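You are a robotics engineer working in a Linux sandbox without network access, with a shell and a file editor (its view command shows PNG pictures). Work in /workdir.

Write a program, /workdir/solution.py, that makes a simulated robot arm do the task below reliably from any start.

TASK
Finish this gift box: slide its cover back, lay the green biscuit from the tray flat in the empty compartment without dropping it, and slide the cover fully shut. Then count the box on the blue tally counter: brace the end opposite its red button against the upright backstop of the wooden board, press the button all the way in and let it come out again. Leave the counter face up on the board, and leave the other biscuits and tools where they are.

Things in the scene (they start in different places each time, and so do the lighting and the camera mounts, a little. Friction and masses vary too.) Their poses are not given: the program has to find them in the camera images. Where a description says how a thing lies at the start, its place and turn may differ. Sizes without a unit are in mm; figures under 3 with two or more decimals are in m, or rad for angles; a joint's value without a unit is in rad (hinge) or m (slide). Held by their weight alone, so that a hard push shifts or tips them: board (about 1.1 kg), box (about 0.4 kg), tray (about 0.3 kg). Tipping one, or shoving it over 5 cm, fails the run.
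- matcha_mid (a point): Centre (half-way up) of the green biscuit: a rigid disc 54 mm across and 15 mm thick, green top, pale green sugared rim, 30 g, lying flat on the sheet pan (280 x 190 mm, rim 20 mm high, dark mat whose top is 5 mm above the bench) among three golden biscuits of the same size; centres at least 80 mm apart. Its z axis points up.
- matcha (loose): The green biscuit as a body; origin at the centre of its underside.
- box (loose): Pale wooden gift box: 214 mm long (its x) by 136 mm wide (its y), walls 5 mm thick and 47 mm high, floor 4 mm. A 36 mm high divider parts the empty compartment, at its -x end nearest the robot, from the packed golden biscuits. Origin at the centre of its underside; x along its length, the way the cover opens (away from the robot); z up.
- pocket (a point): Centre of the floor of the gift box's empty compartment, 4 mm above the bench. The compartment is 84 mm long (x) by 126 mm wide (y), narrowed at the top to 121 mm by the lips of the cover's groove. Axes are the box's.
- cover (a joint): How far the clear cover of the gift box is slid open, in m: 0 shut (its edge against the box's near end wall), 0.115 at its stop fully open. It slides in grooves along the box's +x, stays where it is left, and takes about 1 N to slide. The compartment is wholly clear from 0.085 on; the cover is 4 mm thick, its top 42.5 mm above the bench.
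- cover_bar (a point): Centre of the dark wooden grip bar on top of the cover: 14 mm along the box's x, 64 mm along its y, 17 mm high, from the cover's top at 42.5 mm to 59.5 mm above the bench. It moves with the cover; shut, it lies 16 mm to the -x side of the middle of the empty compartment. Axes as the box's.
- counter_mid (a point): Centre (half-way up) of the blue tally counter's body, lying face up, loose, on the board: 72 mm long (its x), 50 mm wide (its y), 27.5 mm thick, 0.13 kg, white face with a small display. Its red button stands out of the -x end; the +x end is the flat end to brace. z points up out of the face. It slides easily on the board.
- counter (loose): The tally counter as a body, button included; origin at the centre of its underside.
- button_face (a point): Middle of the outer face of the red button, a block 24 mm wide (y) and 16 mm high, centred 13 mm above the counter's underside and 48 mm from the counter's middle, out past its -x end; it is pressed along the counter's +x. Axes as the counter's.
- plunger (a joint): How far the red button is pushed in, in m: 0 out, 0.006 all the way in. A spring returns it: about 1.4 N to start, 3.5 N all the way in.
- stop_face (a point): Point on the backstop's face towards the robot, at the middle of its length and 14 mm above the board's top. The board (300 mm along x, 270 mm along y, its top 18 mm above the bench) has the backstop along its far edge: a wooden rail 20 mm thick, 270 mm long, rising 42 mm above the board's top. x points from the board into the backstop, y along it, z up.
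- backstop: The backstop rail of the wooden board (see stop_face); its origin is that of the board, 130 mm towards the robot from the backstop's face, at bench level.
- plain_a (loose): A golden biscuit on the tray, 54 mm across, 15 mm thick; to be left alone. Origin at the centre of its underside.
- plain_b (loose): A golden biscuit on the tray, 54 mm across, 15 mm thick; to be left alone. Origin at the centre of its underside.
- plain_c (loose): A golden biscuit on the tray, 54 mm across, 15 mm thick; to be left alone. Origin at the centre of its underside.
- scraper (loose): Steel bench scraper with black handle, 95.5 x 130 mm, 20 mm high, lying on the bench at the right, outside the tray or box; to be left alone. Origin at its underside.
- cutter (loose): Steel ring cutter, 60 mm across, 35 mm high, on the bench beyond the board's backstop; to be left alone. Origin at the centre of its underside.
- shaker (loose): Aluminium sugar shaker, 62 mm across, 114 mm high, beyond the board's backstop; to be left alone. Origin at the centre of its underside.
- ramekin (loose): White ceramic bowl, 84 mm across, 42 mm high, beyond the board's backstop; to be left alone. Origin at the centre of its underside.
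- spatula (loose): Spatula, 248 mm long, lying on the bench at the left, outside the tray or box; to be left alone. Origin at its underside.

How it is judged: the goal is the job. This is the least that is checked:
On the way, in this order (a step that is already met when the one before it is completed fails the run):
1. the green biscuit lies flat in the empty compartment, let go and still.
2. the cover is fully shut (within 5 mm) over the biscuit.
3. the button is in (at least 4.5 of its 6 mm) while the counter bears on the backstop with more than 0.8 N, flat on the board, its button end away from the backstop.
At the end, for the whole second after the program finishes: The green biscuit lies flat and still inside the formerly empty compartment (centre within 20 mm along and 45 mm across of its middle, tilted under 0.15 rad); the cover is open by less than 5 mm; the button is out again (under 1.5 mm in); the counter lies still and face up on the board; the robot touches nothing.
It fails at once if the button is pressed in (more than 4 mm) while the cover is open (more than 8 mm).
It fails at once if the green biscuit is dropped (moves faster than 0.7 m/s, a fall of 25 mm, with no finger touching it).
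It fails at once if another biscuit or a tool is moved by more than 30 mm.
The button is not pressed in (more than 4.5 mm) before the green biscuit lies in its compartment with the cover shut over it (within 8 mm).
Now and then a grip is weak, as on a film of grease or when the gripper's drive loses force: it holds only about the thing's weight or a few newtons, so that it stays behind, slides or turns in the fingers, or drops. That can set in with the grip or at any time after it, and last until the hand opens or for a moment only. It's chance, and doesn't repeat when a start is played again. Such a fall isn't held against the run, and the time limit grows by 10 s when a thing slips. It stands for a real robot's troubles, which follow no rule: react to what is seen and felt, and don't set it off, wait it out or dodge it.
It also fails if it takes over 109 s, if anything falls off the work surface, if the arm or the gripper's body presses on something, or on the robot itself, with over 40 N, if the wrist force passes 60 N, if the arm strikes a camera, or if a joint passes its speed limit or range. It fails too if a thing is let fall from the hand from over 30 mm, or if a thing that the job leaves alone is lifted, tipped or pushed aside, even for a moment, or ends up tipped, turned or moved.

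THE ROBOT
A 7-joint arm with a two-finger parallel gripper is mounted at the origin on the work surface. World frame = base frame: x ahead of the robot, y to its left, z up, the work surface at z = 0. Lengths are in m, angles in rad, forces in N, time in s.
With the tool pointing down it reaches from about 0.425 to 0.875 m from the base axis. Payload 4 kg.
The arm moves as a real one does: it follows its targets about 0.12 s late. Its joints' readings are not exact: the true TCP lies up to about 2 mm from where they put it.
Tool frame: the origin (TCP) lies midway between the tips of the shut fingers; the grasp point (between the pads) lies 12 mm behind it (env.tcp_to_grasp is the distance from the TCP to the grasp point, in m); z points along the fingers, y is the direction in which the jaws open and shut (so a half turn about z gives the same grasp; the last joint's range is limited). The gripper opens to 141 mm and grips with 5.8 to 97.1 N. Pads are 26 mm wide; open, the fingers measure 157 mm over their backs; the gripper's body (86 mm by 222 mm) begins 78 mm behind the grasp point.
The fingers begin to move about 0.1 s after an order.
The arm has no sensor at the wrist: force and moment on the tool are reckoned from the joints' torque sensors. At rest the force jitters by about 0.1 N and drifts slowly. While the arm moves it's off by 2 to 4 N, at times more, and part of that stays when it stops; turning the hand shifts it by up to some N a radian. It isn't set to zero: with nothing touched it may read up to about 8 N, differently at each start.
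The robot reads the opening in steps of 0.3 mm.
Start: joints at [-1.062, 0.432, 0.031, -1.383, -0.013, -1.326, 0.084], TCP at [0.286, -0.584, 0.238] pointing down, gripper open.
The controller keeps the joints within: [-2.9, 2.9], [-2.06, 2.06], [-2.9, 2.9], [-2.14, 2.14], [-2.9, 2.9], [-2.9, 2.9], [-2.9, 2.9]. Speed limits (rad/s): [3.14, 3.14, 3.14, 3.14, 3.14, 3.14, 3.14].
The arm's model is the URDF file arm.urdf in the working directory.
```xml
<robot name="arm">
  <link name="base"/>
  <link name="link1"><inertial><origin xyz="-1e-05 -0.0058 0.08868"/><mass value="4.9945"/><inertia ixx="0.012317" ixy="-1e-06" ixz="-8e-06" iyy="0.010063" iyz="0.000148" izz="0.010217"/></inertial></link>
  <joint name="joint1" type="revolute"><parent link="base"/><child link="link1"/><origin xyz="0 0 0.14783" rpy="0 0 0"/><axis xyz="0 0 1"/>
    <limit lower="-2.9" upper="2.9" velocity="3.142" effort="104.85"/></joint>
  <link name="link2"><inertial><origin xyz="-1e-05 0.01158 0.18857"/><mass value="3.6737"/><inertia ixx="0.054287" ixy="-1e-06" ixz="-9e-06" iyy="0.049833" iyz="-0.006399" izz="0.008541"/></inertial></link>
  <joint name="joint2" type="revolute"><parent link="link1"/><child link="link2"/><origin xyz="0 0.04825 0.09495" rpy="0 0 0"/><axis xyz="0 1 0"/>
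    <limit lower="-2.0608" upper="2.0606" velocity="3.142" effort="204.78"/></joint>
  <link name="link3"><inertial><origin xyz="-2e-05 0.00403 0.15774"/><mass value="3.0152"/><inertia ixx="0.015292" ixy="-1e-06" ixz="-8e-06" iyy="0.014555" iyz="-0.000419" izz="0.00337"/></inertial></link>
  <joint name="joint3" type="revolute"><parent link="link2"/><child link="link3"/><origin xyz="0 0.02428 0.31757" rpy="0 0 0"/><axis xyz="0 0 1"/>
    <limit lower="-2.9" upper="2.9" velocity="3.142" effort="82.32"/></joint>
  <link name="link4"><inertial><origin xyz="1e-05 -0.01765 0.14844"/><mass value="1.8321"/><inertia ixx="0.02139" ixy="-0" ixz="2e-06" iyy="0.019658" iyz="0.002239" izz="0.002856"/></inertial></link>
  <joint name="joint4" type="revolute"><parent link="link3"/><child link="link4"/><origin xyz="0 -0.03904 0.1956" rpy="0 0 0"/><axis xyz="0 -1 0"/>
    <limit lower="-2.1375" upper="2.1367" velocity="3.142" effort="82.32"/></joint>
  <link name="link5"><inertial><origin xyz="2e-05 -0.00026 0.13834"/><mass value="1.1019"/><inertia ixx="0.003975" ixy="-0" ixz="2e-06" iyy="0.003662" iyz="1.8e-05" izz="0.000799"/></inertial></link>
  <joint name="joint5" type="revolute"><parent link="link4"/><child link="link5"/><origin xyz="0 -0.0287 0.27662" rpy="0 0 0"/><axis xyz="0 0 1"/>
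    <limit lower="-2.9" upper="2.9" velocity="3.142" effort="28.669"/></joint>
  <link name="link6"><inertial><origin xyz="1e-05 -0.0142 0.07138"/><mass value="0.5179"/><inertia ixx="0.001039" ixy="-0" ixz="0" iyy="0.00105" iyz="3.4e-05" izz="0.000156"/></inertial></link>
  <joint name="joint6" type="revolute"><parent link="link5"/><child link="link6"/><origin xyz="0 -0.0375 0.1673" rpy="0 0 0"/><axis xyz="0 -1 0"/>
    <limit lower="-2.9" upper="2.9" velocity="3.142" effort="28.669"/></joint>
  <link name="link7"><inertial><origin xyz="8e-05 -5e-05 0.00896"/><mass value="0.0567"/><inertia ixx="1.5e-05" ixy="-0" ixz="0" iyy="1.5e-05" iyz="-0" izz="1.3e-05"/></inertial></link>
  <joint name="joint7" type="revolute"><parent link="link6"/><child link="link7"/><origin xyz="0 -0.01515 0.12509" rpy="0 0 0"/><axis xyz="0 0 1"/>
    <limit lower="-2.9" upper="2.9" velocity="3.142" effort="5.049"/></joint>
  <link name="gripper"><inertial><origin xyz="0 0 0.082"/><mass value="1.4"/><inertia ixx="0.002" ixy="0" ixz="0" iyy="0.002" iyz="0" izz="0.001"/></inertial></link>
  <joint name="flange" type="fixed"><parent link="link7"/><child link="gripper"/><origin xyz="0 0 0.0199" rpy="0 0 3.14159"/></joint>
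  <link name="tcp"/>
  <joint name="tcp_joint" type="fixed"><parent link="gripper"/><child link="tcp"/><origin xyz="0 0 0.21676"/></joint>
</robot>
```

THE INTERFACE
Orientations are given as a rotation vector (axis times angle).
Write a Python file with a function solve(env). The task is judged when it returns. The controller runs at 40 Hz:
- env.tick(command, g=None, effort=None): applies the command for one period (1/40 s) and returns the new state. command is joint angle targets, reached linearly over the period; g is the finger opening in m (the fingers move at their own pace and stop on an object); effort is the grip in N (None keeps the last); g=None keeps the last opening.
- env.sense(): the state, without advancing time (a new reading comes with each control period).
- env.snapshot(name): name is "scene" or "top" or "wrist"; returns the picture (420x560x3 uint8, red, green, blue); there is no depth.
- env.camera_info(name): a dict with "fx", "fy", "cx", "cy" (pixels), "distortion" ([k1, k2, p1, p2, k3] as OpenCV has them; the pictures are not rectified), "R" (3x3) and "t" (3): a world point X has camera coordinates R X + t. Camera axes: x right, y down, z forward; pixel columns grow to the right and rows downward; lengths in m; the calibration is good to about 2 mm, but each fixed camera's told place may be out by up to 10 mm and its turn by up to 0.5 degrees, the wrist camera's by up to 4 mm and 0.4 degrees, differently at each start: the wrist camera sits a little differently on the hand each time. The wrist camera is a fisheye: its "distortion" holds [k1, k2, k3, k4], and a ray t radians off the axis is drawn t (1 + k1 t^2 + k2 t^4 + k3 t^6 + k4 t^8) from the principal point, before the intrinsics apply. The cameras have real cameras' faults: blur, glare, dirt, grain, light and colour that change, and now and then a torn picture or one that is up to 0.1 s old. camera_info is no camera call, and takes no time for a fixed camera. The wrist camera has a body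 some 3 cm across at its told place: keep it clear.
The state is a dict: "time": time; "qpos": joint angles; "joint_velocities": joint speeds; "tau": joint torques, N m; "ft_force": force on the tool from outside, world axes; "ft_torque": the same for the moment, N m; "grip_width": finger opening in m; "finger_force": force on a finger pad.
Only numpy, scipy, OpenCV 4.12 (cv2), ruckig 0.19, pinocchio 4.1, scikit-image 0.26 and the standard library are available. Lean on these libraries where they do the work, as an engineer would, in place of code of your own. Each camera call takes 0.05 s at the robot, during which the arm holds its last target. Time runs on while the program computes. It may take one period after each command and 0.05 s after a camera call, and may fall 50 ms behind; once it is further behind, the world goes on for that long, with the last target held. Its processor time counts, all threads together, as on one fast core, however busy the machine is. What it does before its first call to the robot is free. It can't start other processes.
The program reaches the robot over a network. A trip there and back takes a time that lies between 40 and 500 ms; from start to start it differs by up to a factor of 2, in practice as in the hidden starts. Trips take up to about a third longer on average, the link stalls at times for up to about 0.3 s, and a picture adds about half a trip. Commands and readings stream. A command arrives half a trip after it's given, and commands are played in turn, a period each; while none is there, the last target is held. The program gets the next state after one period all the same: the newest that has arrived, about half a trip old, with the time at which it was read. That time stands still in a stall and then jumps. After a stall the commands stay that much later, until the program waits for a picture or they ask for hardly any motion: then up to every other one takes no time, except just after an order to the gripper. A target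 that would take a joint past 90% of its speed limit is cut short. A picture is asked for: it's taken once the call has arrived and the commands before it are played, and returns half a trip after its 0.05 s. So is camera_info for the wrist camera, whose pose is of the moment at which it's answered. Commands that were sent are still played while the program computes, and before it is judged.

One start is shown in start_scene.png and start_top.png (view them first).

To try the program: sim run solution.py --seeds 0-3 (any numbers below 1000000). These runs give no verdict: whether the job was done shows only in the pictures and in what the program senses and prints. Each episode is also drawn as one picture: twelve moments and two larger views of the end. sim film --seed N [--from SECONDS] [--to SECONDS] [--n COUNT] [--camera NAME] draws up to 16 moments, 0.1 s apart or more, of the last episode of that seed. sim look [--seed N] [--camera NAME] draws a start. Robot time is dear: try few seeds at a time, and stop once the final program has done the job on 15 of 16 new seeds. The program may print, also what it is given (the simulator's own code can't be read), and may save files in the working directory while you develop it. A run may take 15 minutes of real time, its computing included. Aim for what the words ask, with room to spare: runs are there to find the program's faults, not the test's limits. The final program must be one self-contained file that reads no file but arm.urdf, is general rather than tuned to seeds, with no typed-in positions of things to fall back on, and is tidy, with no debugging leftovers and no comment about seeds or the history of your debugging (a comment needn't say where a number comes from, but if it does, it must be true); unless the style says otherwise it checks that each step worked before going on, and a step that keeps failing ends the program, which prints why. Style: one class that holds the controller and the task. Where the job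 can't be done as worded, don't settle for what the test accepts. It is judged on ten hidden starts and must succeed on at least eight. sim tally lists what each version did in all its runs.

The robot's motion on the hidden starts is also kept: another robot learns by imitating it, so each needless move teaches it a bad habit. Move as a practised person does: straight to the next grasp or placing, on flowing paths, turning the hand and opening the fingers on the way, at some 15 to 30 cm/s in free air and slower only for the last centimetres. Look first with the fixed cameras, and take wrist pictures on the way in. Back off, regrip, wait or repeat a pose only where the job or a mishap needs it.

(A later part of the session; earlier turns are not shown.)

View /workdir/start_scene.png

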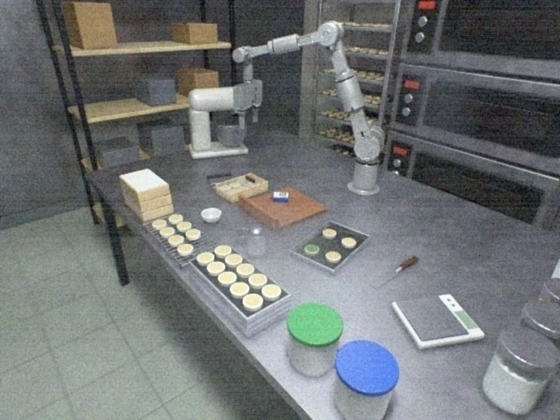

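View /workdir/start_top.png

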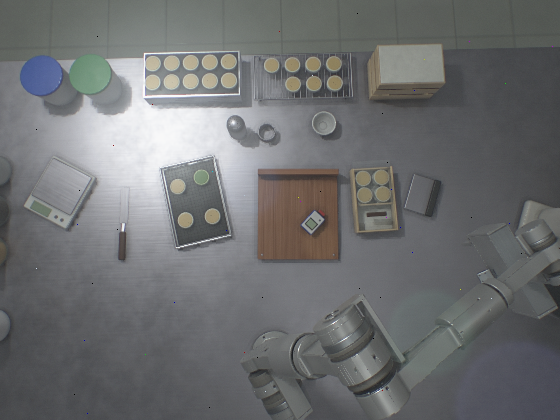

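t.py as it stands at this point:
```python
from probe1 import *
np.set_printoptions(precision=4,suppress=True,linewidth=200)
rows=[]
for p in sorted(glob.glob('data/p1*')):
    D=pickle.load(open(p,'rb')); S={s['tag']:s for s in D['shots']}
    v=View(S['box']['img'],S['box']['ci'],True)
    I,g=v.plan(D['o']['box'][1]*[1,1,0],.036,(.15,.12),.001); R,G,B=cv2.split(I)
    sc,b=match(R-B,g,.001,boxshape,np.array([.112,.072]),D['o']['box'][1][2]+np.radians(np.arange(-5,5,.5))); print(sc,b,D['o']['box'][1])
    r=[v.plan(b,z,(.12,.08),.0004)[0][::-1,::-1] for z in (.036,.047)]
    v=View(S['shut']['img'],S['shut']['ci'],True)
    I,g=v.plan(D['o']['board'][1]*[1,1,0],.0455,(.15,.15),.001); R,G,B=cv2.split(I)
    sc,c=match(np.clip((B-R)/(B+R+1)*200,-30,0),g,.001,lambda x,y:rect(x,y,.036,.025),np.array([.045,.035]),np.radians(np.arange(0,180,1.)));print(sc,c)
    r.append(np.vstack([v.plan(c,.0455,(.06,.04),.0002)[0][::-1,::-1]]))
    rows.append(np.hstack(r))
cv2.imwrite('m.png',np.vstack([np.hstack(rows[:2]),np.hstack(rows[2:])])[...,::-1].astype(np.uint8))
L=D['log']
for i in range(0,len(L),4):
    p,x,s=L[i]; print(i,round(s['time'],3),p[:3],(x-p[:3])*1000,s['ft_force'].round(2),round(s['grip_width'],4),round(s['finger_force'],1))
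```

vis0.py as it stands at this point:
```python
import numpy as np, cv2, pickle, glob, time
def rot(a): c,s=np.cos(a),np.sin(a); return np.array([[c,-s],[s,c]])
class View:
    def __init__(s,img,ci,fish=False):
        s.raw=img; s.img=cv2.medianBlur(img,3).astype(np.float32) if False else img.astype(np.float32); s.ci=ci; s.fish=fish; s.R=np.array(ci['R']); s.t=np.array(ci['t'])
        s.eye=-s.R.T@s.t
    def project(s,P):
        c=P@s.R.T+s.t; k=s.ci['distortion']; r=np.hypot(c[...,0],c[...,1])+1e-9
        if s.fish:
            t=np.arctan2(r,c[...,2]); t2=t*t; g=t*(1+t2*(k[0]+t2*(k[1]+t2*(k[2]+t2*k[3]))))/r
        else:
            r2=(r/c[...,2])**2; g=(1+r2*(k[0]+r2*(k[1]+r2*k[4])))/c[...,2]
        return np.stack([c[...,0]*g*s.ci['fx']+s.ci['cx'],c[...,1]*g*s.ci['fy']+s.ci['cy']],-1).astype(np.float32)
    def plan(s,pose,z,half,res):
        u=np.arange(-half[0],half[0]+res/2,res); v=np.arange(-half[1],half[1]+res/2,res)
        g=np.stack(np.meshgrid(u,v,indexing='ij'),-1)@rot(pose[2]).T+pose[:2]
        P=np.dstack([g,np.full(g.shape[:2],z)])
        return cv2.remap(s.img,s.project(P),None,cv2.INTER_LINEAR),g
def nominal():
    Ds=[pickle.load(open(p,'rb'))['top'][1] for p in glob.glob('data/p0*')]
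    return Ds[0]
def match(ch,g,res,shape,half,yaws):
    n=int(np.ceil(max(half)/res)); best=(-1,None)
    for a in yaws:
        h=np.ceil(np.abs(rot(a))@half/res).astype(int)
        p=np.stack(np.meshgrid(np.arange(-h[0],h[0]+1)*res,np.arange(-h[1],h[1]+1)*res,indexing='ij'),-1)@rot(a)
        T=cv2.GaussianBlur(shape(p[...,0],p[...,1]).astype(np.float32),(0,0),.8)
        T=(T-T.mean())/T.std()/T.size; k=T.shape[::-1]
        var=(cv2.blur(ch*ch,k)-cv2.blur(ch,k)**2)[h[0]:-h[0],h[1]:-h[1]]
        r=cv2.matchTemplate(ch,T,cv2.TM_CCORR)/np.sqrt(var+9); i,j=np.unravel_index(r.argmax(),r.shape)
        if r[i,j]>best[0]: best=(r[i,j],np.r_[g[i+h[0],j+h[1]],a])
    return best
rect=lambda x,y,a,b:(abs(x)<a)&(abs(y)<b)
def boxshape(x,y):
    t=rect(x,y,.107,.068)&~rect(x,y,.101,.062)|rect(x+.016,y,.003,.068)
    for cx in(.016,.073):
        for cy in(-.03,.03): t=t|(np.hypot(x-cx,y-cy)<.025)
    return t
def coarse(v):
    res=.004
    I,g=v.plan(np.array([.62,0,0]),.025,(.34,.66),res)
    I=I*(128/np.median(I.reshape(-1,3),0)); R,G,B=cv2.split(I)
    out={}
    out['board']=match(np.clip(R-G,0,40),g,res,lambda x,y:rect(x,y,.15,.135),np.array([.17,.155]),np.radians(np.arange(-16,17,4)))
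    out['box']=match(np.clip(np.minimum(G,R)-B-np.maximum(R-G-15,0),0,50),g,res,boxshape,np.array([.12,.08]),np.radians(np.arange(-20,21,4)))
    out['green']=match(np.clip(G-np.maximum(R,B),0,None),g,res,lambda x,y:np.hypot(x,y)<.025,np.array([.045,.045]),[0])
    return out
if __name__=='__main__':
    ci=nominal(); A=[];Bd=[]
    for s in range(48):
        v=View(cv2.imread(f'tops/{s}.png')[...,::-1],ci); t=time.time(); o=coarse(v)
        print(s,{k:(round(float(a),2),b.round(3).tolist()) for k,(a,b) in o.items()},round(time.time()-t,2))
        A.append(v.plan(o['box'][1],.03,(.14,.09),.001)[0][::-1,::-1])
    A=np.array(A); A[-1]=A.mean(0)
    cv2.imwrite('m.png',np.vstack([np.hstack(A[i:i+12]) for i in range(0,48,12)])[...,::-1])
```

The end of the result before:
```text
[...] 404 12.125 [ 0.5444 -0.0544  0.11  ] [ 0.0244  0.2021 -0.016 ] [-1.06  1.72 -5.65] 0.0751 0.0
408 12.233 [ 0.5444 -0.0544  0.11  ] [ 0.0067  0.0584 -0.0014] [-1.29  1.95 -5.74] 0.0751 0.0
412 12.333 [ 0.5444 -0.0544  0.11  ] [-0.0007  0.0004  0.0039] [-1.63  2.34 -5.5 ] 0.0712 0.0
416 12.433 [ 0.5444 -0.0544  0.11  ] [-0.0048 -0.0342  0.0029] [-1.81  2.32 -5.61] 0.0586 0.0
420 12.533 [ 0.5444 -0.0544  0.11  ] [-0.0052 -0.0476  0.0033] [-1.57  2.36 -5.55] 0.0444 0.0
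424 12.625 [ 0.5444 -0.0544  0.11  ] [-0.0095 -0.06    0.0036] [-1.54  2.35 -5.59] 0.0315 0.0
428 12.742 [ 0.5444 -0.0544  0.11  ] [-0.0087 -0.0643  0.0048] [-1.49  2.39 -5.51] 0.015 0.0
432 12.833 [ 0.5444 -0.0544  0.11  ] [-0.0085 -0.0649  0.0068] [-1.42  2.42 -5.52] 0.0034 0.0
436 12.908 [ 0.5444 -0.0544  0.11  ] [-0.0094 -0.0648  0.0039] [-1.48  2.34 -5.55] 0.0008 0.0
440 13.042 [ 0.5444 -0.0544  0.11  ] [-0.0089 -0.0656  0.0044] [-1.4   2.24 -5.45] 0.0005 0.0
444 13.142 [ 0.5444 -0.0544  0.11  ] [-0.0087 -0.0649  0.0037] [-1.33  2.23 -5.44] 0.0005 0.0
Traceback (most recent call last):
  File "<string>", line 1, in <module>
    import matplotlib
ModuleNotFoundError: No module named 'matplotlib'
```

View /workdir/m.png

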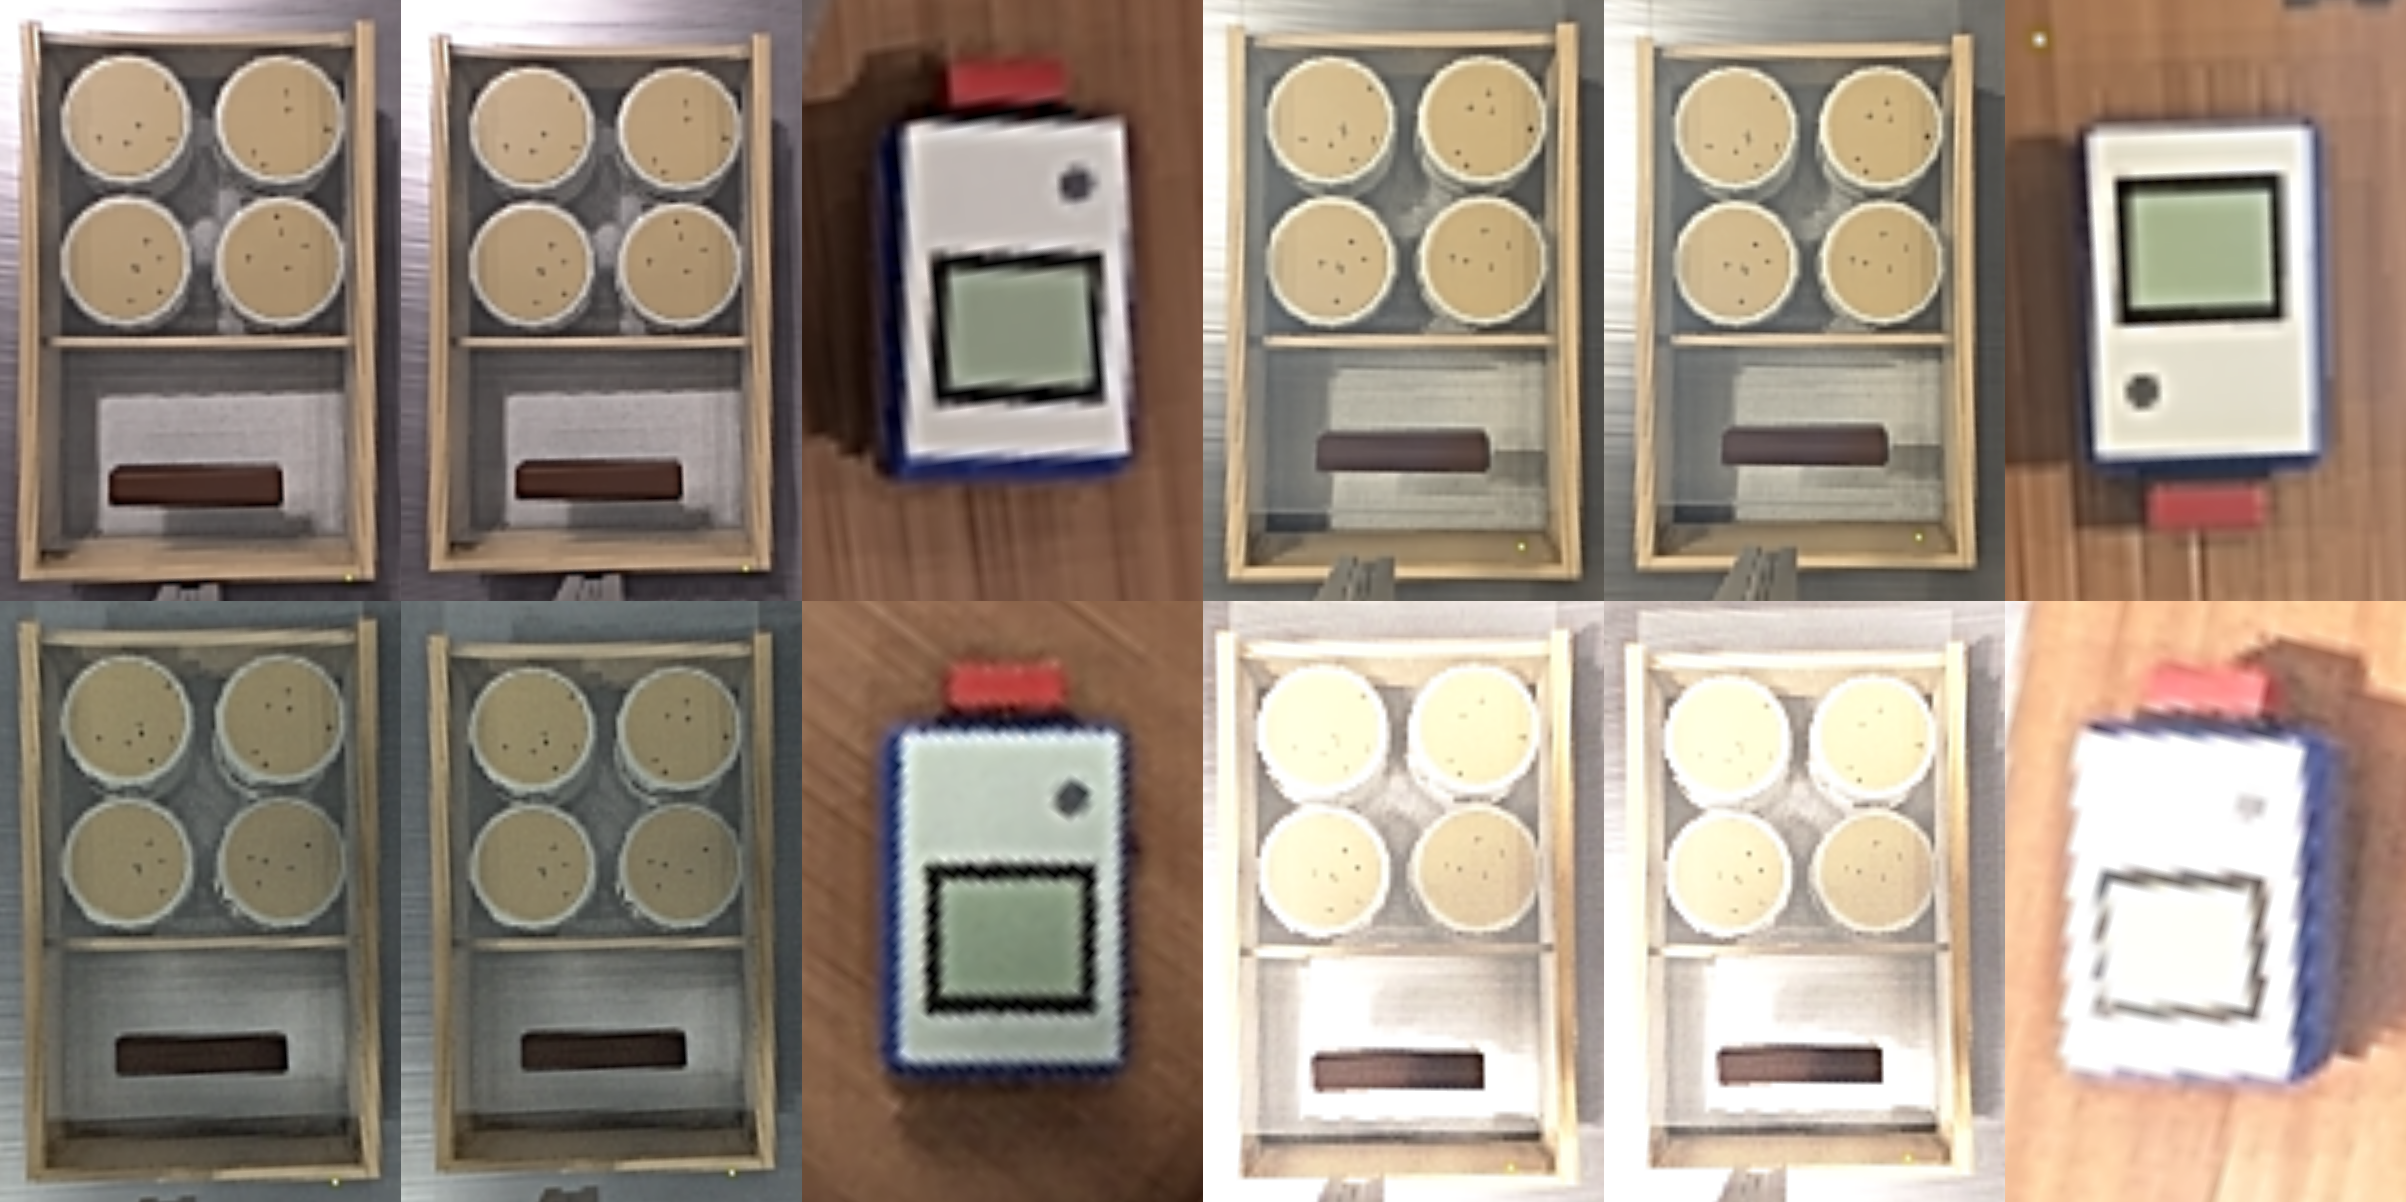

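```bash
cd /workdir; cat > solution.py <<'E'
"""Pack the green biscuit into the gift box, shut it, and count it on the tally counter.

The top camera finds everything roughly; the wrist camera refines each thing just before it
is touched. A pose on the bench is (x, y, yaw). A hand pose is (x, y, z, yaw) with the tool
pointing down; yaw is the heading of the tool's x axis, the side the wrist camera is on.
"""
from types import SimpleNamespace

import cv2
import numpy as np
import pinocchio as pin
from scipy.ndimage import convolve1d, gaussian_filter1d

# Motion
DT = 1 / 40
FAST, BRISK, SLOW, CREEP = 0.27, 0.15, 0.05, 0.004     # m/s
TURN_RATE = 1.8                                        # rad/s
BLEND = 15                                             # periods over which corners are rounded
INNER_REACH = 0.435
TRAVEL_Z, LOOK_Z = 0.078, 0.095
TRIES = 4

# Hand
PAD_HALF, FINGER = 0.013, 0.008                        # half a pad's width, a finger's thickness
BODY_ROW = 243                                         # the hand hides the wrist picture below it

# Box, in its own frame
POCKET_X, POCKET_FLOOR, WALL_TOP = -0.060, 0.004, 0.047
COVER_TOP, COVER_CLEAR, COVER_OPEN = 0.0425, 0.085, 0.102
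BAR_SHUT_X, BAR_HALF, BAR_TOP = -0.076, (0.007, 0.032), 0.0595
PACKED = [(x, y) for x in (0.0155, 0.0725) for y in (-0.0305, 0.0305)]

# Biscuits and tray
BISCUIT_R, BISCUIT_TOP_R, BISCUIT_H = 0.027, 0.0237, 0.015
TRAY_HALF, TRAY_MAT, TRAY_RIM = (0.140, 0.095), 0.005, 0.020

# Board and counter, in their own frames
BOARD_HALF, BOARD_TOP, STOP_X, STOP_TOP = (0.150, 0.135), 0.018, 0.130, 0.060
COUNTER_HALF, COUNTER_TOP = (0.036, 0.025), BOARD_TOP + 0.0275
FACE_HALF, DISPLAY_X = (0.0335, 0.0222), 0.008
BEZEL_HALF, DISPLAY_HALF = (0.015, 0.017), (0.012, 0.014)
BUTTON_X, BUTTON_TRAVEL = -0.048, 0.006


def rot(angle):
    return np.array([[np.cos(angle), -np.sin(angle)], [np.sin(angle), np.cos(angle)]])


def wrap(angle):
    return (angle + np.pi) % (2 * np.pi) - np.pi


def to_world(pose, xy):
    return np.asarray(xy) @ rot(pose[2]).T + pose[:2]


def to_local(pose, xy):
    return (np.asarray(xy) - pose[:2]) @ rot(pose[2])


def shifted(pose, x, y=0.0):
    """The pose moved along its own axes."""
    return np.array([*to_world(pose, (x, y)), pose[2]])


def hand_at(pose, x, z):
    """The hand pose on a thing's x axis, facing along it."""
    return np.array([*to_world(pose, (x, 0.0)), z, pose[2]])


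def grid(half, step):
    axes = [np.arange(-n, n + 1) * step for n in np.ceil(np.divide(half, step))]
    return np.stack(np.meshgrid(*axes, indexing="ij"), -1)


def rect_distance(p, half, centre=(0.0, 0.0)):
    """Signed distance from points to a rectangle, negative inside."""
    d = np.abs(p - centre) - half
    return np.linalg.norm(np.maximum(d, 0), axis=-1) + np.minimum(d.max(-1), 0)


def in_rect(p, half, x=0.0):
    return (np.abs(p[..., 0] - x) < half[0]) & (np.abs(p[..., 1]) < half[1])


def in_disc(p, radius, centre=(0.0, 0.0)):
    return np.hypot(p[..., 0] - centre[0], p[..., 1] - centre[1]) < radius


# What stands out in each thing's picture, from white-balanced red, green and blue.

def orange(r, g, b):
    return np.clip(r - g, 0, 40)


def warm(r, g, b):
    return r - b


def yellow(r, g, b):
    return np.clip(np.minimum(r, g) - b - np.maximum(r - g - 25, 0), 0, 60)


def green(r, g, b):
    return np.maximum(g - np.maximum(r, b), 0)


def white(r, g, b):
    return (g + b) / 2


def dark(r, g, b):
    return -60 * np.log(g + b + 40)


def red(r, g, b):
    return 255 * np.minimum(r - g, r - 2 * g + b) / (r + g + b + 30)


# Patterns of the things seen from above, for the rough search.

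def box_pattern(p):
    wood = in_rect(p, (0.107, 0.068)) & ~in_rect(p, (0.101, 0.061))
    wood |= in_rect(p, (0.0025, 0.068), -0.016)
    return wood | np.any([in_disc(p, BISCUIT_TOP_R, c) for c in PACKED], axis=0)


def counter_pattern(p):
    return (1.0 * in_rect(p, FACE_HALF) - in_rect(p, BEZEL_HALF, DISPLAY_X)
            + 0.65 * in_rect(p, DISPLAY_HALF, DISPLAY_X))


def biscuit_pattern(p):
    return in_disc(p, BISCUIT_TOP_R)


# Outlines of the things, for the fine fit. A row is a point, the normal along which the
# colour falls, and the heights of the foot and the top of the face that it lies on.

def line_edge(start, end, normal, foot, top):
    count = max(round(np.hypot(*np.subtract(end, start)) / 0.005), 2)
    points = np.linspace(start, end, count + 2)[1:-1]
    return np.hstack([points, np.tile([*normal, foot, top], (count, 1))])


def rect_edges(half, foot, top, x=0.0, sign=1):
    a, b = half
    return np.vstack([line_edge((x + s * a, -b), (x + s * a, b), (s * sign, 0), foot, top) for s in (-1, 1)]
                     + [line_edge((x - a, s * b), (x + a, s * b), (0, s * sign), foot, top) for s in (-1, 1)])


def disc_edges(centre, z):
    angles = np.linspace(0, 2 * np.pi, 24, endpoint=False)
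    normals = np.c_[np.cos(angles), np.sin(angles)]
    return np.hstack([centre + BISCUIT_TOP_R * normals, normals, np.full((len(angles), 2), z)])


BOX_EDGES = np.vstack(
    [line_edge((-0.107, s * 0.068), (0.107, s * 0.068), (0, s), 0, WALL_TOP) for s in (-1, 1)]
    + [line_edge((-0.107, -0.068), (-0.107, 0.068), (-1, 0), 0, WALL_TOP)]
    + [disc_edges(centre, 0.034) for centre in PACKED])
BAR_EDGES = rect_edges(BAR_HALF, COVER_TOP, BAR_TOP)
BOARD_EDGES = np.vstack(
    [line_edge((-0.150, s * 0.135), (0.110, s * 0.135), (0, s), 0, BOARD_TOP) for s in (-1, 1)]
    + [line_edge((-0.150, -0.135), (-0.150, 0.135), (-1, 0), 0, BOARD_TOP),
       line_edge((0.150, -0.135), (0.150, 0.135), (1, 0), 0, STOP_TOP)])
COUNTER_EDGES = np.vstack([rect_edges(FACE_HALF, COUNTER_TOP, COUNTER_TOP),
                           rect_edges(BEZEL_HALF, COUNTER_TOP, COUNTER_TOP, DISPLAY_X, -1),
                           rect_edges(DISPLAY_HALF, COUNTER_TOP, COUNTER_TOP, DISPLAY_X)])


class GiftBoxRobot:
    """The arm's controller, its sight and the task."""

    def __init__(self, env):
        self.env = env
        self.model = pin.buildModelFromUrdf("arm.urdf")
        self.data = self.model.createData()
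        self.tcp = self.model.getFrameId("tcp")
        self.top_camera = env.camera_info("top")
        self.wrist_camera = env.camera_info("wrist")
        self.state = env.sense()
        self.q = np.array(self.state["qpos"])
        tool = self.forward(self.q)
        self.hand = np.array([*tool[:3, 3], np.arctan2(tool[1, 0], tool[0, 0])])
        self.home = self.hand.copy()
        self.mount = np.linalg.inv(tool) @ self.camera_pose(self.wrist_camera)
        self.box = self.board = self.counter = self.tray = self.biscuit = None
        self.golden = []
        self.opening = 0.0

    # ------------------------------------------------------------------ motion

    def forward(self, q):
        pin.framesForwardKinematics(self.model, self.data, np.asarray(q))
        return self.data.oMf[self.tcp].homogeneous.copy()

    def inverse(self, hand, q):
        """Joint angles for a hand pose, near q.

        The elbow stays upright, but swings out when the last joint nears the end of its range.
        Inside the inner reach the tool leans a little, so that the elbow need not fold further.
        """
        azimuth = np.arctan2(hand[1], hand[0])
        twist = azimuth - hand[3]
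        swing = np.sign(twist) * SWING * np.logaddexp(0, 8 * (abs(twist) - 2.4)) / 8
        lean = max(INNER_REACH - np.hypot(hand[0], hand[1]), 0) / 0.36
        c, s = np.cos(hand[3]), np.sin(hand[3])
        goal = (pin.exp3(lean * np.array([-np.sin(azimuth), np.cos(azimuth), 0]))
                @ np.array([[c, s, 0], [s, -c, 0], [0, 0, -1]]))
        for _ in range(3):
            tool = self.forward(q)
            error = np.r_[hand[:3] - tool[:3, 3], pin.log3(goal @ tool[:3, :3].T), swing - q[2]]
            error[6] = np.clip(error[6], -0.012, 0.012)
            jacobian = pin.computeFrameJacobian(self.model, self.data, q, self.tcp, pin.LOCAL_WORLD_ALIGNED)
            jacobian = np.vstack([jacobian, np.eye(7)[2]])
            q = q + np.linalg.solve(jacobian.T @ jacobian + 1e-7 * np.eye(7), jacobian.T @ error)
        return q

    def step(self, hand, width=None, effort=None):
        self.hand = np.array(hand)
        self.q = self.inverse(self.hand, self.q)
        self.state = self.env.tick(self.q, width, effort)

    def hold(self, seconds, width=None):
        for i in range(round(seconds / DT)):
            self.step(self.hand, None if i else width)

    def move(self, *legs, until=None):
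        """Flow through legs (hand pose, speed[, finger opening ordered as the leg begins]).

        If until() turns true on the way, the hand brakes along its path and True is returned.
        """
        path, orders = [self.hand], {}
        for goal, speed, *width in legs:
            start, goal = path[-1], np.asarray(goal, float)
            if width:
                orders[len(path) - 1 + (BLEND // 2 if len(path) > 1 else 0)] = width[0]
            line = np.linspace(start, goal, 50)
            radius = np.hypot(line[:, 0], line[:, 1])
            line[:, :2] *= np.maximum(min(INNER_REACH, radius[0], radius[-1]) / radius, 1)[:, None]
            steps = np.diff(line, axis=0)
            times = np.r_[0, np.cumsum(np.maximum(np.linalg.norm(steps[:, :3], axis=1) / speed,
                                                  np.abs(steps[:, 3]) / TURN_RATE) + 1e-9)]
            ticks = np.linspace(0, times[-1], int(np.ceil(times[-1] / DT)) + 1)[1:]
            path.extend(np.column_stack([np.interp(ticks, times, column) for column in line.T]))
        window = np.hanning(BLEND + 2)[1:-1]
        path = np.pad(path, ((BLEND // 2, BLEND // 2), (0, 0)), mode="edge")
        path = convolve1d(path, window / window.sum(), axis=0, mode="nearest")[1:]
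        for i, hand in enumerate(path):
            self.step(hand, orders.get(i))
            if until and until():
                for k in i + np.cumsum(np.linspace(1, 0, 9)[1:]):
                    self.step([np.interp(k, np.arange(len(path)), column) for column in path.T])
                return True
        return False

    def above(self, z):
        """The present hand pose at another height."""
        return np.array([self.hand[0], self.hand[1], z, self.hand[3]])

    def travel(self, goal, width):
        """Rise clear of everything, cross over while setting the fingers, and ease in to goal."""
        start = self.above(max(self.hand[2], TRAVEL_Z))
        away = np.linalg.norm(goal[:3] - start[:3])
        near = goal + (start - goal) * min(0.015 / (away + 1e-9), 0.1)
        self.move((start, BRISK), (near, FAST, width), (goal, 0.08))

    def grip(self, size, effort):
        """Shut the fingers; true if they stop on something of the given size."""
        self.step(self.hand, 0.0, effort)
        for _ in range(round(2.0 / DT)):
            self.step(self.hand)
            if self.state["finger_force"] > 0.5 * effort or self.state["grip_width"] < size - 0.006:
                break
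            if abs(self.state["grip_width"] - size) < 0.001 and self.state["finger_force"] > 0:
                break
        return not self.lost(size)

    def lost(self, size):
        return self.state["grip_width"] < size - 0.006

    # ------------------------------------------------------------------- sight

    @staticmethod
    def camera_pose(info):
        pose = np.eye(4)
        pose[:3, :3] = np.transpose(info["R"])
        pose[:3, 3] = -pose[:3, :3] @ info["t"]
        return pose

    @staticmethod
    def project(view, points):
        """Pixels of world points."""
        c = (points - view.pose[:3, 3]) @ view.pose[:3, :3]
        k, radius = view.info["distortion"], np.hypot(c[..., 0], c[..., 1]) + 1e-9
        if view.fisheye:
            angle = np.arctan2(radius, c[..., 2])
            scale = angle * np.polyval([k[3], k[2], k[1], k[0], 1], angle ** 2) / radius
        else:
            scale = np.polyval([k[4], k[1], k[0], 1], (radius / c[..., 2]) ** 2) / c[..., 2]
        focal, centre = (view.info["fx"], view.info["fy"]), (view.info["cx"], view.info["cy"])
        return (c[..., :2] * scale[..., None] * focal + centre).astype(np.float32)

    def top_view(self):
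        picture = self.env.snapshot("top")
        self.state = self.env.sense()
        view = SimpleNamespace(info=self.top_camera, pose=self.camera_pose(self.top_camera), fisheye=False)
        return self.develop(view, picture, np.ones(picture.shape[:2], np.float32))

    def wrist_view(self, settle=0.2):
        """A wrist picture once the arm has caught up, with the hand masked out of it."""
        self.hold(settle)
        picture = self.env.snapshot("wrist")
        self.state = self.env.sense()
        tool = self.forward(self.state["qpos"])
        view = SimpleNamespace(info=self.wrist_camera, pose=tool @ self.mount, fisheye=True)
        visible = np.ones(picture.shape[:2], np.float32)
        visible[BODY_ROW:] = 0
        inner = self.state["grip_width"] / 2
        for side in (-1, 1):
            corners = np.array([(x, side * y, z) for x in (-PAD_HALF - 0.002, PAD_HALF + 0.002)
                                for y in (inner - 0.002, inner + FINGER + 0.002) for z in (0, -0.07)])
            pixels = self.project(view, corners @ tool[:3, :3].T + tool[:3, 3])
            cv2.fillConvexPoly(visible, cv2.convexHull(pixels.round().astype(np.int32)), 0)
        return self.develop(view, picture, visible)

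    @staticmethod
    def develop(view, picture, visible):
        """White-balance a picture on the steel bench, which fills most of it."""
        pixels = picture[::4, ::4].reshape(-1, 3).astype(np.float32)
        pixels = pixels[(pixels.min(1) > 20) & (pixels.max(1) < 245)]
        tint = np.median(pixels / pixels.mean(1, keepdims=True), axis=0) if len(pixels) else 1
        view.image = np.dstack([picture / tint, visible]).astype(np.float32)
        return view

    def sample(self, view, xy, z, colour):
        """The colour at a 2-D array of world points, and whether each of them is in sight."""
        points = np.dstack([xy, np.broadcast_to(z, xy.shape[:2])])
        r, g, b, visible = cv2.split(cv2.remap(view.image, self.project(view, points), None, cv2.INTER_LINEAR))
        return colour(r, g, b), visible > 0.99

    def search(self, view, around, reach, z, colour, pattern, half, step, turns=(0.0,)):
        """Best match of a pattern within reach of a pose: (correlation, pose)."""
        margin = np.max([np.abs(rot(turn)) @ half for turn in turns], axis=0)
        size = np.ceil(margin / step).astype(int)
        cells = grid(margin + reach, step)
        plan, visible = self.sample(view, to_world(around, cells), z, colour)
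        visible = visible.astype(np.float32)
        plan = (plan - plan.mean()) * visible
        patch = grid(margin, step / 2 * 2)

        def total(image, kernel):
            return cv2.matchTemplate(image, kernel.astype(np.float32), cv2.TM_CCORR)

        best = (-1.0, around)
        for turn in turns:
            local = patch @ rot(turn)
            window = in_rect(local, half)
            shape = gaussian_filter1d(gaussian_filter1d(1.0 * pattern(local), 0.7, 0), 0.7, 1) * window
            count = np.maximum(total(visible, window), 1)
            mean, shape_mean = total(plan, window) / count, total(visible, shape) / count
            spread = np.maximum(total(plan * plan, window) / count - mean ** 2, 0) + 9
            shape_spread = np.maximum(total(visible, shape ** 2) / count - shape_mean ** 2, 0.02)
            score = (total(plan, shape) / count - mean * shape_mean) / np.sqrt(spread * shape_spread)
            score *= np.minimum(count / (0.7 * window.sum()), 1)
            i, j = np.unravel_index(score.argmax(), score.shape)
            if score[i, j] > best[0]:
                centre = to_world(around, cells[i + size[0], j + size[1]])
                best = (float(score[i, j]), np.array([*centre, around[2] + turn]))
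        return best

    def fit(self, view, pose, edges, colour, reaches=(0.004, 0.0025, 0.002)):
        """Draw an outline onto the picture's edges: (share of it that agrees, pose)."""
        pose = np.array(pose)
        for reach in reaches:
            points, normals = to_world(pose, edges[:, :2]), edges[:, 2:4] @ rot(pose[2]).T
            facing = ((view.pose[:2, 3] - points) * normals).sum(1) > 0
            z = np.where(facing, edges[:, 4], edges[:, 5])[:, None]
            offsets = np.arange(-reach - 0.001, reach + 0.0011, 0.00025)
            across = points[:, None] + offsets[:, None] * normals[:, None]
            along = normals[:, None, ::-1] * (-0.0015, 0.0015)
            samples = [self.sample(view, across + k * along, z, colour) for k in (-1, 0, 1)]
            seen = np.all([visible.all(1) for _, visible in samples], axis=0)
            if seen.sum() < 8:
                return 0.0, pose
            fall = -gaussian_filter1d(np.mean([value for value, _ in samples], 0), 3, order=1, mode="nearest")
            fall, arms, normals = fall[seen, 4:-4], points[seen] - pose[:2], normals[seen]
            found, strength = offsets[4:-4][fall.argmax(1)], fall.max(1)
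            trust = np.clip(strength / max(np.median(strength), 0.1), 0, 1)
            rows = np.c_[normals, arms[:, 0] * normals[:, 1] - arms[:, 1] * normals[:, 0]]
            miss = np.zeros(len(rows))
            for _ in range(6):
                weighted = rows.T * trust / (1 + (miss / 0.0008) ** 2)
                change = np.linalg.solve(weighted @ rows + np.diag([0.05, 0.05, 1e-5]), weighted @ found)
                miss = found - rows @ change
            pose += change
        return float(np.mean((np.abs(miss) < 0.0013) & (strength > 0.2))), pose

    def look(self, find, what, settle=0.2):
        """Take wrist pictures until find(view) makes sense of one."""
        for attempt in range(3):
            if find(self.wrist_view(0 if attempt else settle)):
                return
        raise RuntimeError(f"the wrist camera cannot make out {what}")

    def search_bench(self, view, z, colour, pattern, half, turns=(0.0,)):
        """Search all of the bench that lies ahead of the arm and within its reach."""
        return self.search(view, np.array([0.55, 0, 0]), (0.30, 0.60), z, colour, pattern, half, 0.004, turns)

    def search_counter(self, view, around, reach, turns):
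        score, pose = self.search(view, around, reach, COUNTER_TOP, white, counter_pattern,
                                  (0.042, 0.031), 0.002 if view.fisheye else 0.003, turns)
        button = grid((0.002, 0.008), 0.002) + (BUTTON_X + 0.005, 0)
        (behind, seen), (ahead, _) = (self.sample(view, to_world(pose, s * button), BOARD_TOP + 0.021, red)
                                      for s in (1, -1))
        if seen.all() and ahead.mean() > behind.mean() + 10:
            pose[2] += np.pi
        pose[2] = wrap(pose[2])
        return score, pose

    def survey(self):
        """Rough poses of everything, from the top camera."""
        for _ in range(TRIES):
            view = self.top_view()
            turns = np.radians(np.arange(-18, 19, 3))
            scores = {}
            scores["board"], self.board = self.search_bench(
                view, 0.025, orange, lambda p: in_rect(p, BOARD_HALF), (0.170, 0.155), turns)
            scores["box"], self.box = self.search_bench(view, 0.035, yellow, box_pattern, (0.120, 0.080), turns)
            scores["green biscuit"], self.biscuit = self.search_bench(
                view, TRAY_RIM, green, biscuit_pattern, (0.040, 0.040))
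            scores["tray"], self.tray = self.search(
                view, self.biscuit, (0.12, 0.12), 0.012, dark, lambda p: in_rect(p, (0.134, 0.089)),
                (0.155, 0.110), 0.004, np.radians(np.arange(-45, 46, 3)))
            scores["counter"], self.counter = self.search_counter(
                view, self.board, (0.12, 0.12), np.radians(np.arange(0, 360, 8)))
            self.opening = self.find_bar(view, 0.0, 0.115)[1]
            self.golden = self.find_golden(view)
            missing = [name for name, score in scores.items() if score < 0.4]
            if not missing:
                return
        raise RuntimeError("the top camera cannot find the " + ", ".join(missing))

    def find_golden(self, view):
        """Centres of the three golden biscuits, in the tray's frame."""
        cells = grid((0.115, 0.070), 0.002)
        plan = cv2.GaussianBlur(self.sample(view, to_world(self.tray, cells), TRAY_RIM, white)[0], (0, 0), 6,
                                borderType=cv2.BORDER_CONSTANT)
        centres = [to_local(self.tray, self.biscuit[:2])]
        for _ in range(3):
            plan[in_disc(cells, 0.060, centres[-1])] = 0
            centres.append(cells[np.unravel_index(plan.argmax(), plan.shape)])
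        return centres[1:]

    def find_bar(self, view, low, high):
        """How far the cover is open, between low and high: (correlation, opening)."""
        score, bar = self.search(view, shifted(self.box, BAR_SHUT_X + (low + high) / 2),
                                 ((high - low) / 2 + 0.004, 0.004), 0.054, dark,
                                 lambda p: in_rect(p, BAR_HALF), (0.016, 0.042), 0.002)
        if view.fisheye:
            bar = self.fit(view, bar, BAR_EDGES, dark)[1]
        return score, to_local(self.box, bar[:2])[0] - BAR_SHUT_X

    def see_box(self, view, reach=0.012):
        """Refine the box's pose and the cover's opening."""
        score, box = self.search(view, self.box, (reach, reach), 0.037, yellow, box_pattern, (0.115, 0.076),
                                 0.002, np.radians(np.arange(-6, 7, 2)))
        share, box = self.fit(view, box, BOX_EDGES, yellow)
        if score < 0.35 or share < 0.45:
            return False
        self.box = box
        score, self.opening = self.find_bar(view, 0.0, 0.115)
        return score > 0.4

    def see_biscuit(self, view, reach=0.035):
        """Refine the green biscuit's position."""
        z = self.support(self.biscuit[:2]) + BISCUIT_H
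        score, biscuit = self.search(view, self.biscuit, (reach, reach), z, green, biscuit_pattern,
                                     (0.034, 0.034), 0.002)
        if score < 0.6:
            return False
        self.biscuit[:2] = self.fit(view, biscuit, disc_edges((0, 0), z), green)[1][:2]
        return True

    def see_counter(self, view):
        """Refine the poses of the counter and the board."""
        score, counter = self.search_counter(view, self.counter, (0.035, 0.035), np.radians(np.arange(-24, 25, 4)))
        share, counter = self.fit(view, counter, COUNTER_EDGES, white, (0.0025, 0.0015, 0.0015))
        if score < 0.5 or share < 0.5:
            return False
        board = self.search(view, self.board, (0.035, 0.035), 0.025, orange, lambda p: in_rect(p, BOARD_HALF),
                            (0.170, 0.155), 0.004, np.radians([-3, 0, 3]))[1]
        share, board = self.fit(view, board, BOARD_EDGES, warm, (0.016, 0.008, 0.004, 0.003))
        if share < 0.4:
            return False
        self.counter, self.board = counter, board
        return True

    # ------------------------------------------------------------ the surroundings

    def solids(self, xy):
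        """(signed distance from the points, height of its top) of each solid on the bench."""
        tray, box, board = (to_local(pose, xy) for pose in (self.tray, self.box, self.board))
        pan, case = rect_distance(tray, TRAY_HALF), rect_distance(box, (0.107, 0.068))
        pocket = rect_distance(box, (0.042, 0.0605), (POCKET_X, 0))
        return [(pan, TRAY_MAT), (np.maximum(pan, -pan - 0.006), TRAY_RIM),
                *((np.linalg.norm(tray - c, axis=-1) - BISCUIT_R, TRAY_MAT + BISCUIT_H) for c in self.golden),
                (case, POCKET_FLOOR), (np.maximum(case, -pocket), COVER_TOP),
                (np.maximum(case, -case - 0.0075), WALL_TOP),
                (rect_distance(box, BAR_HALF, (BAR_SHUT_X + self.opening, 0)), BAR_TOP),
                (rect_distance(board, BOARD_HALF), BOARD_TOP),
                (rect_distance(board, (0.010, 0.135), (STOP_X + 0.010, 0)), STOP_TOP),
                (rect_distance(to_local(self.counter, xy), COUNTER_HALF), COUNTER_TOP)]

    def support(self, xy):
        """Height of the surface at a point."""
        return max([0.0] + [top for distance, top in self.solids(xy) if distance < 0])

    def biscuit_grasp(self, width):
        """The hand pose round the biscuit that leaves the fingers room for the least turning."""
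        z = self.support(self.biscuit[:2]) + 0.0035
        fingers = np.array([(x, side * (width / 2 + y)) for side in (-1, 1) for y in (0, FINGER)
                            for x in np.linspace(-PAD_HALF, PAD_HALF, 5)])
        turns = np.radians(np.arange(-90, 91, 5))
        points = np.array([to_world([*self.biscuit[:2], self.box[2] + turn], fingers) for turn in turns])
        room = np.min([distance for distance, top in self.solids(points) if top > z], axis=(0, 2))
        best = np.argmax(np.minimum(room, 0.014) - 0.002 * np.abs(turns))
        if room[best] < 0:
            z = max(self.support(point) for point in points[best]) + 0.0035
        return np.array([*self.biscuit[:2], z, self.box[2] + turns[best]])

    # -------------------------------------------------------------------- task

    def open_cover(self):
        """Push the cover's bar away with the side of the shut fingers."""
        touch = BAR_SHUT_X - BAR_HALF[0] - PAD_HALF
        self.travel(hand_at(self.box, touch + self.opening - 0.012, LOOK_Z), 0.0)
        self.look(lambda view: self.see_box(view, 0.035), "the box")
        for _ in range(TRIES):
            start = touch + self.opening
            self.move((hand_at(self.box, start - 0.009, 0.068), BRISK),
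                      (hand_at(self.box, start - 0.008, 0.0525), 0.08),
                      (hand_at(self.box, start + 0.004, 0.052), SLOW),
                      (hand_at(self.box, touch + COVER_OPEN - 0.005, 0.050), 0.12),
                      (hand_at(self.box, touch + COVER_OPEN, 0.050), SLOW))
            self.look(self.see_box, "the opened box")
            fingers = to_local(self.box, self.hand[:2])[0] - touch
            if self.opening > COVER_CLEAR + 0.004:
                self.calibrate(self.opening - fingers)
                return
            self.move((self.above(TRAVEL_Z), BRISK), (hand_at(self.box, touch + self.opening - 0.012, TRAVEL_Z), FAST))
        raise RuntimeError("the cover does not open")

    def calibrate(self, error):
        """Correct the wrist camera's place by how far ahead of the fingers it saw the bar they touch."""
        if abs(error) < 0.008:
            self.mount[0, 3] -= error
            self.box = shifted(self.box, -error)

    def biscuit_packed(self):
        x, y = to_local(self.box, self.biscuit[:2])
        return abs(x - POCKET_X) < 0.017 and abs(y) < 0.038

    def find_lost_biscuit(self):
        """Look for the biscuit from where the hand is, and failing that with the arm out of the way."""
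        self.move((self.above(LOOK_Z + 0.03), BRISK, 0.072))
        for attempt in range(3):
            view = self.top_view() if attempt else self.wrist_view()
            score, biscuit = self.search_bench(view, 0.025, green, biscuit_pattern, (0.036, 0.036))
            if score > 0.7:
                self.biscuit = biscuit
                return
            if attempt == 1:
                self.travel(self.home, 0.072)
        raise RuntimeError("the green biscuit slipped and cannot be found lying face up")

    def pack_biscuit(self):
        """Carry the green biscuit to the empty compartment; fetch it again if it slips."""
        size, width = 2 * BISCUIT_R, 0.072
        backed = shifted(self.hand[[0, 1, 3]], -0.004)
        self.leave = np.array([*backed[:2], TRAVEL_Z, backed[2]])
        for attempt in range(TRIES):
            hover = self.biscuit_grasp(width)
            hover[2] = max(LOOK_Z, hover[2] + 0.06)
            self.travel(hover, width)
            rough = self.biscuit.copy()
            self.look(self.see_biscuit, "the green biscuit")
            if attempt == 0:
                self.tray[:2] += self.biscuit[:2] - rough[:2]
            elif self.biscuit_packed():
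                return
            grasp = self.biscuit_grasp(width)
            self.move((grasp + (0, 0, 0.028, 0), BRISK), (grasp + (0, 0, 0.008, 0), 0.1), (grasp, SLOW))
            if self.grip(size, 14):
                height = grasp[2] - self.support(self.biscuit[:2])
                place = hand_at(self.box, POCKET_X, POCKET_FLOOR + min(height, 0.008) + 0.0003)
                slipped = self.move((grasp + (0, 0, 0.008, 0), 0.08),
                                    (self.above(max(TRAVEL_Z, grasp[2] + 0.02)), BRISK),
                                    (hand_at(self.box, POCKET_X, TRAVEL_Z), FAST),
                                    (place + (0, 0, 0.012, 0), 0.12), (place, 0.035),
                                    until=lambda: self.lost(size))
                if not slipped:
                    self.hold(0.1)
                    self.hold(0.15, width)
                    self.biscuit = shifted(self.box, POCKET_X)
                    for settle in (0.15, 0):
                        view = self.wrist_view(settle)
                        if self.see_biscuit(view, 0.02) and self.biscuit_packed():
                            return
            print("the green biscuit slipped; looking for it")
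            self.find_lost_biscuit()
        raise RuntimeError("the green biscuit keeps slipping")

    def shut_cover(self):
        """Reach over the bar and draw it back until the cover meets the box's end wall."""
        touch = BAR_SHUT_X + BAR_HALF[0] + PAD_HALF
        start = touch + self.opening
        approach = [(self.above(max(self.hand[2], TRAVEL_Z)), BRISK),
                    (hand_at(self.box, start + 0.010, TRAVEL_Z), 0.18, 0.0),
                    (hand_at(self.box, start + 0.010, 0.050), 0.07),
                    (hand_at(self.box, start - 0.004, 0.050), SLOW),
                    (hand_at(self.box, touch + 0.008, 0.050), 0.12)]
        goal = hand_at(self.box, touch - 0.001, 0.050)
        for _ in range(TRIES):
            self.move(*approach, (goal, 0.025))
            self.look(self.see_box, "the shut box")
            if self.opening < 0.0025:
                return
            approach = []
            goal = hand_at(self.hand[[0, 1, 3]], -self.opening, 0.050)
        raise RuntimeError(f"the cover stays {1000 * self.opening:.0f} mm open")

    def counter_grasp(self, z):
        """The hand pose across the counter, with the last joint turned the shorter way."""
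        azimuth = np.arctan2(self.counter[1], self.counter[0])
        return np.array([*self.counter[:2], z, azimuth + wrap(self.counter[2] - azimuth)])

    def counter_gap(self):
        return STOP_X - to_local(self.board, self.counter[:2])[0] - COUNTER_HALF[0]

    def brace_counter(self):
        """Turn the counter's flat end to the backstop and set it down there."""
        size, width, z, lift = 2 * COUNTER_HALF[1], 0.074, BOARD_TOP + 0.012, 0.005
        for _ in range(TRIES):
            self.travel(self.counter_grasp(LOOK_Z), width)
            self.look(self.see_counter, "the counter")
            grasp = self.counter_grasp(z)
            grasp[3] = self.hand[3] + wrap(grasp[3] - self.hand[3])
            self.move((grasp + (0, 0, 0.028, 0), BRISK), (grasp + (0, 0, 0.008, 0), 0.1), (grasp, SLOW))
            if self.grip(size, 20):
                x, y = to_local(self.board, self.counter[:2])
                lane = shifted(self.board, STOP_X - COUNTER_HALF[0], np.clip(y, -0.05, 0.05))
                slipped = self.move((self.above(z + lift), SLOW), (hand_at(lane, -0.022, z + lift), 0.18),
                                    (hand_at(lane, -0.006, z + lift), SLOW), (hand_at(lane, -0.003, z), 0.03),
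                                    until=lambda: self.lost(size))
                if not slipped:
                    self.hold(0.1)
                    self.hold(0.15, 0.066)
                    self.counter = self.hand[[0, 1, 3]]
                    if (any(self.see_counter(self.wrist_view(settle)) for settle in (0.15, 0))
                            and abs(wrap(self.counter[2] - self.board[2])) < 0.1 and self.counter_gap() < 0.02):
                        return
            print("the counter slipped; looking for it")
            self.find_lost_counter(width)
        raise RuntimeError("the counter keeps slipping")

    def find_lost_counter(self, width):
        """Look for the counter from above the board, and failing that with the arm out of the way."""
        self.hold(0.3, width)
        self.move((self.above(LOOK_Z + 0.05), BRISK))
        for attempt in range(3):
            view = self.top_view() if attempt else self.wrist_view()
            score, counter = self.search_counter(view, self.board, (0.14, 0.13), np.radians(np.arange(0, 360, 8)))
            if score > 0.65:
                self.counter = counter
                return
            if attempt == 1:
                self.travel(self.home, width)
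        raise RuntimeError("the counter slipped and cannot be found face up on the board")

    def press_button(self):
        """Push the button with the side of the shut fingers until it bottoms, and let it out."""
        z, touch = BOARD_TOP + 0.009, BUTTON_X - PAD_HALF
        gap = self.counter_gap()
        line = np.array([*self.counter[:2], self.board[2]])
        self.move((hand_at(line, touch + 0.012, z), BRISK), (hand_at(line, touch - 0.012, z), 0.08, 0.0))
        self.hold(0.25)
        self.move((hand_at(line, touch - 0.005, z), 0.03), (hand_at(line, touch + gap + BUTTON_TRAVEL + 0.003, z), CREEP))
        self.wrist_view(0.5)
        self.move((hand_at(line, touch + gap - 0.008, z), SLOW), (hand_at(line, touch + gap - 0.02, TRAVEL_Z), BRISK))
        self.look(self.see_counter, "the counter")

    def run(self):
        self.survey()
        self.open_cover()
        self.pack_biscuit()
        self.shut_cover()
        self.brace_counter()
        self.press_button()


SWING = 1.0


def solve(env):
    try:
        GiftBoxRobot(env).run()
        print("done: the box is packed, shut and counted")
    except RuntimeError as problem:
        print("stopped:", problem)
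E
cat > off.py <<'E'
import solution as S, numpy as np, cv2, pickle, glob, time
from solution import *
np.set_printoptions(precision=4,suppress=True,linewidth=200)
D0=pickle.load(open(sorted(glob.glob('data/p0*'))[0],'rb'))
class Env:
    def __init__(s): s.st=D0['s']; s.ci={n:D0[n][1] for n in('top','wrist')}
    def camera_info(s,n): return s.ci[n]
    def sense(s): return s.st
    def snapshot(s,n): return s.img
    def tick(s,*a): return s.st
def draw(img,r,v,pose,edges,sc,off=(0,0),col=(255,0,0)):
    p=to_world(pose,edges[:,:2]); n=edges[:,2:4]@rot(pose[2]).T
    z=np.where(((v.pose[:2,3]-p)*n).sum(1)>0,edges[:,4],edges[:,5])
    for u in r.project(v,np.c_[p,z]): cv2.circle(img,tuple(((u-off+.5)*sc-.5).round().astype(int).tolist()),1,col,-1)
E
cat > t.py <<'E'
from off import *
import sys
e=Env(); r=GiftBoxRobot(e)
for sw in (1,-1):
  S.SWING=sw
  for xy in[(.42,0),(.5,.1),(.68,-.1)]:
    for sg in(1,-1):
      q=D0['s']['qpos'].copy(); az=np.arctan2(xy[1],xy[0]); Q=[]
      for p in np.linspace(r.home,[*xy,.03,az+sg*np.pi],120): q=r.inverse(p,q);Q.append(q)
      print(sw,xy,sg,q,np.abs(np.diff(Q,axis=0)).max())
os_=r.search; log=[]
def sr(*a,**k):
    o=os_(*a,**k); log.append(round(o[0],2)); return o
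r.search=sr; ims=[]
for s in range(48):
    e.img=cv2.imread(f'tops/{s}.png')[...,::-1].copy(); log.clear(); t=time.process_time()
    try: r.survey()
    except RuntimeError as x: print(x)
    print(s,log[:6],round(r.opening,3),round(time.process_time()-t,2),round(np.hypot(*to_world(r.box,(-.104+r.opening,0))),3))
    v=r.top_view(); im=cv2.resize(e.img[110:300,110:450],None,fx=1.5,fy=1.5); o=(110,110)
    for p,E in[(r.box,BOX_EDGES[::3]),(r.board,BOARD_EDGES[::3]),(r.tray,rect_edges(TRAY_HALF,.02,.02)[::3]),(r.biscuit,disc_edges((0,0),.02)[::2]),(shifted(r.counter,-.05),rect_edges((.002,.012),.04,.04))]+[(shifted(r.tray,*g),disc_edges((0,0),.02)[::2]) for g in r.golden]: draw(im,r,v,p,E,1.5,o,(0,255,255))
    ims.append(im)
for k in(0,1): cv2.imwrite(f'm{k}.png',np.vstack([np.hstack(ims[i:i+4]) for i in range(24*k,24*k+24,4)])[...,::-1])
E
python t.py
```

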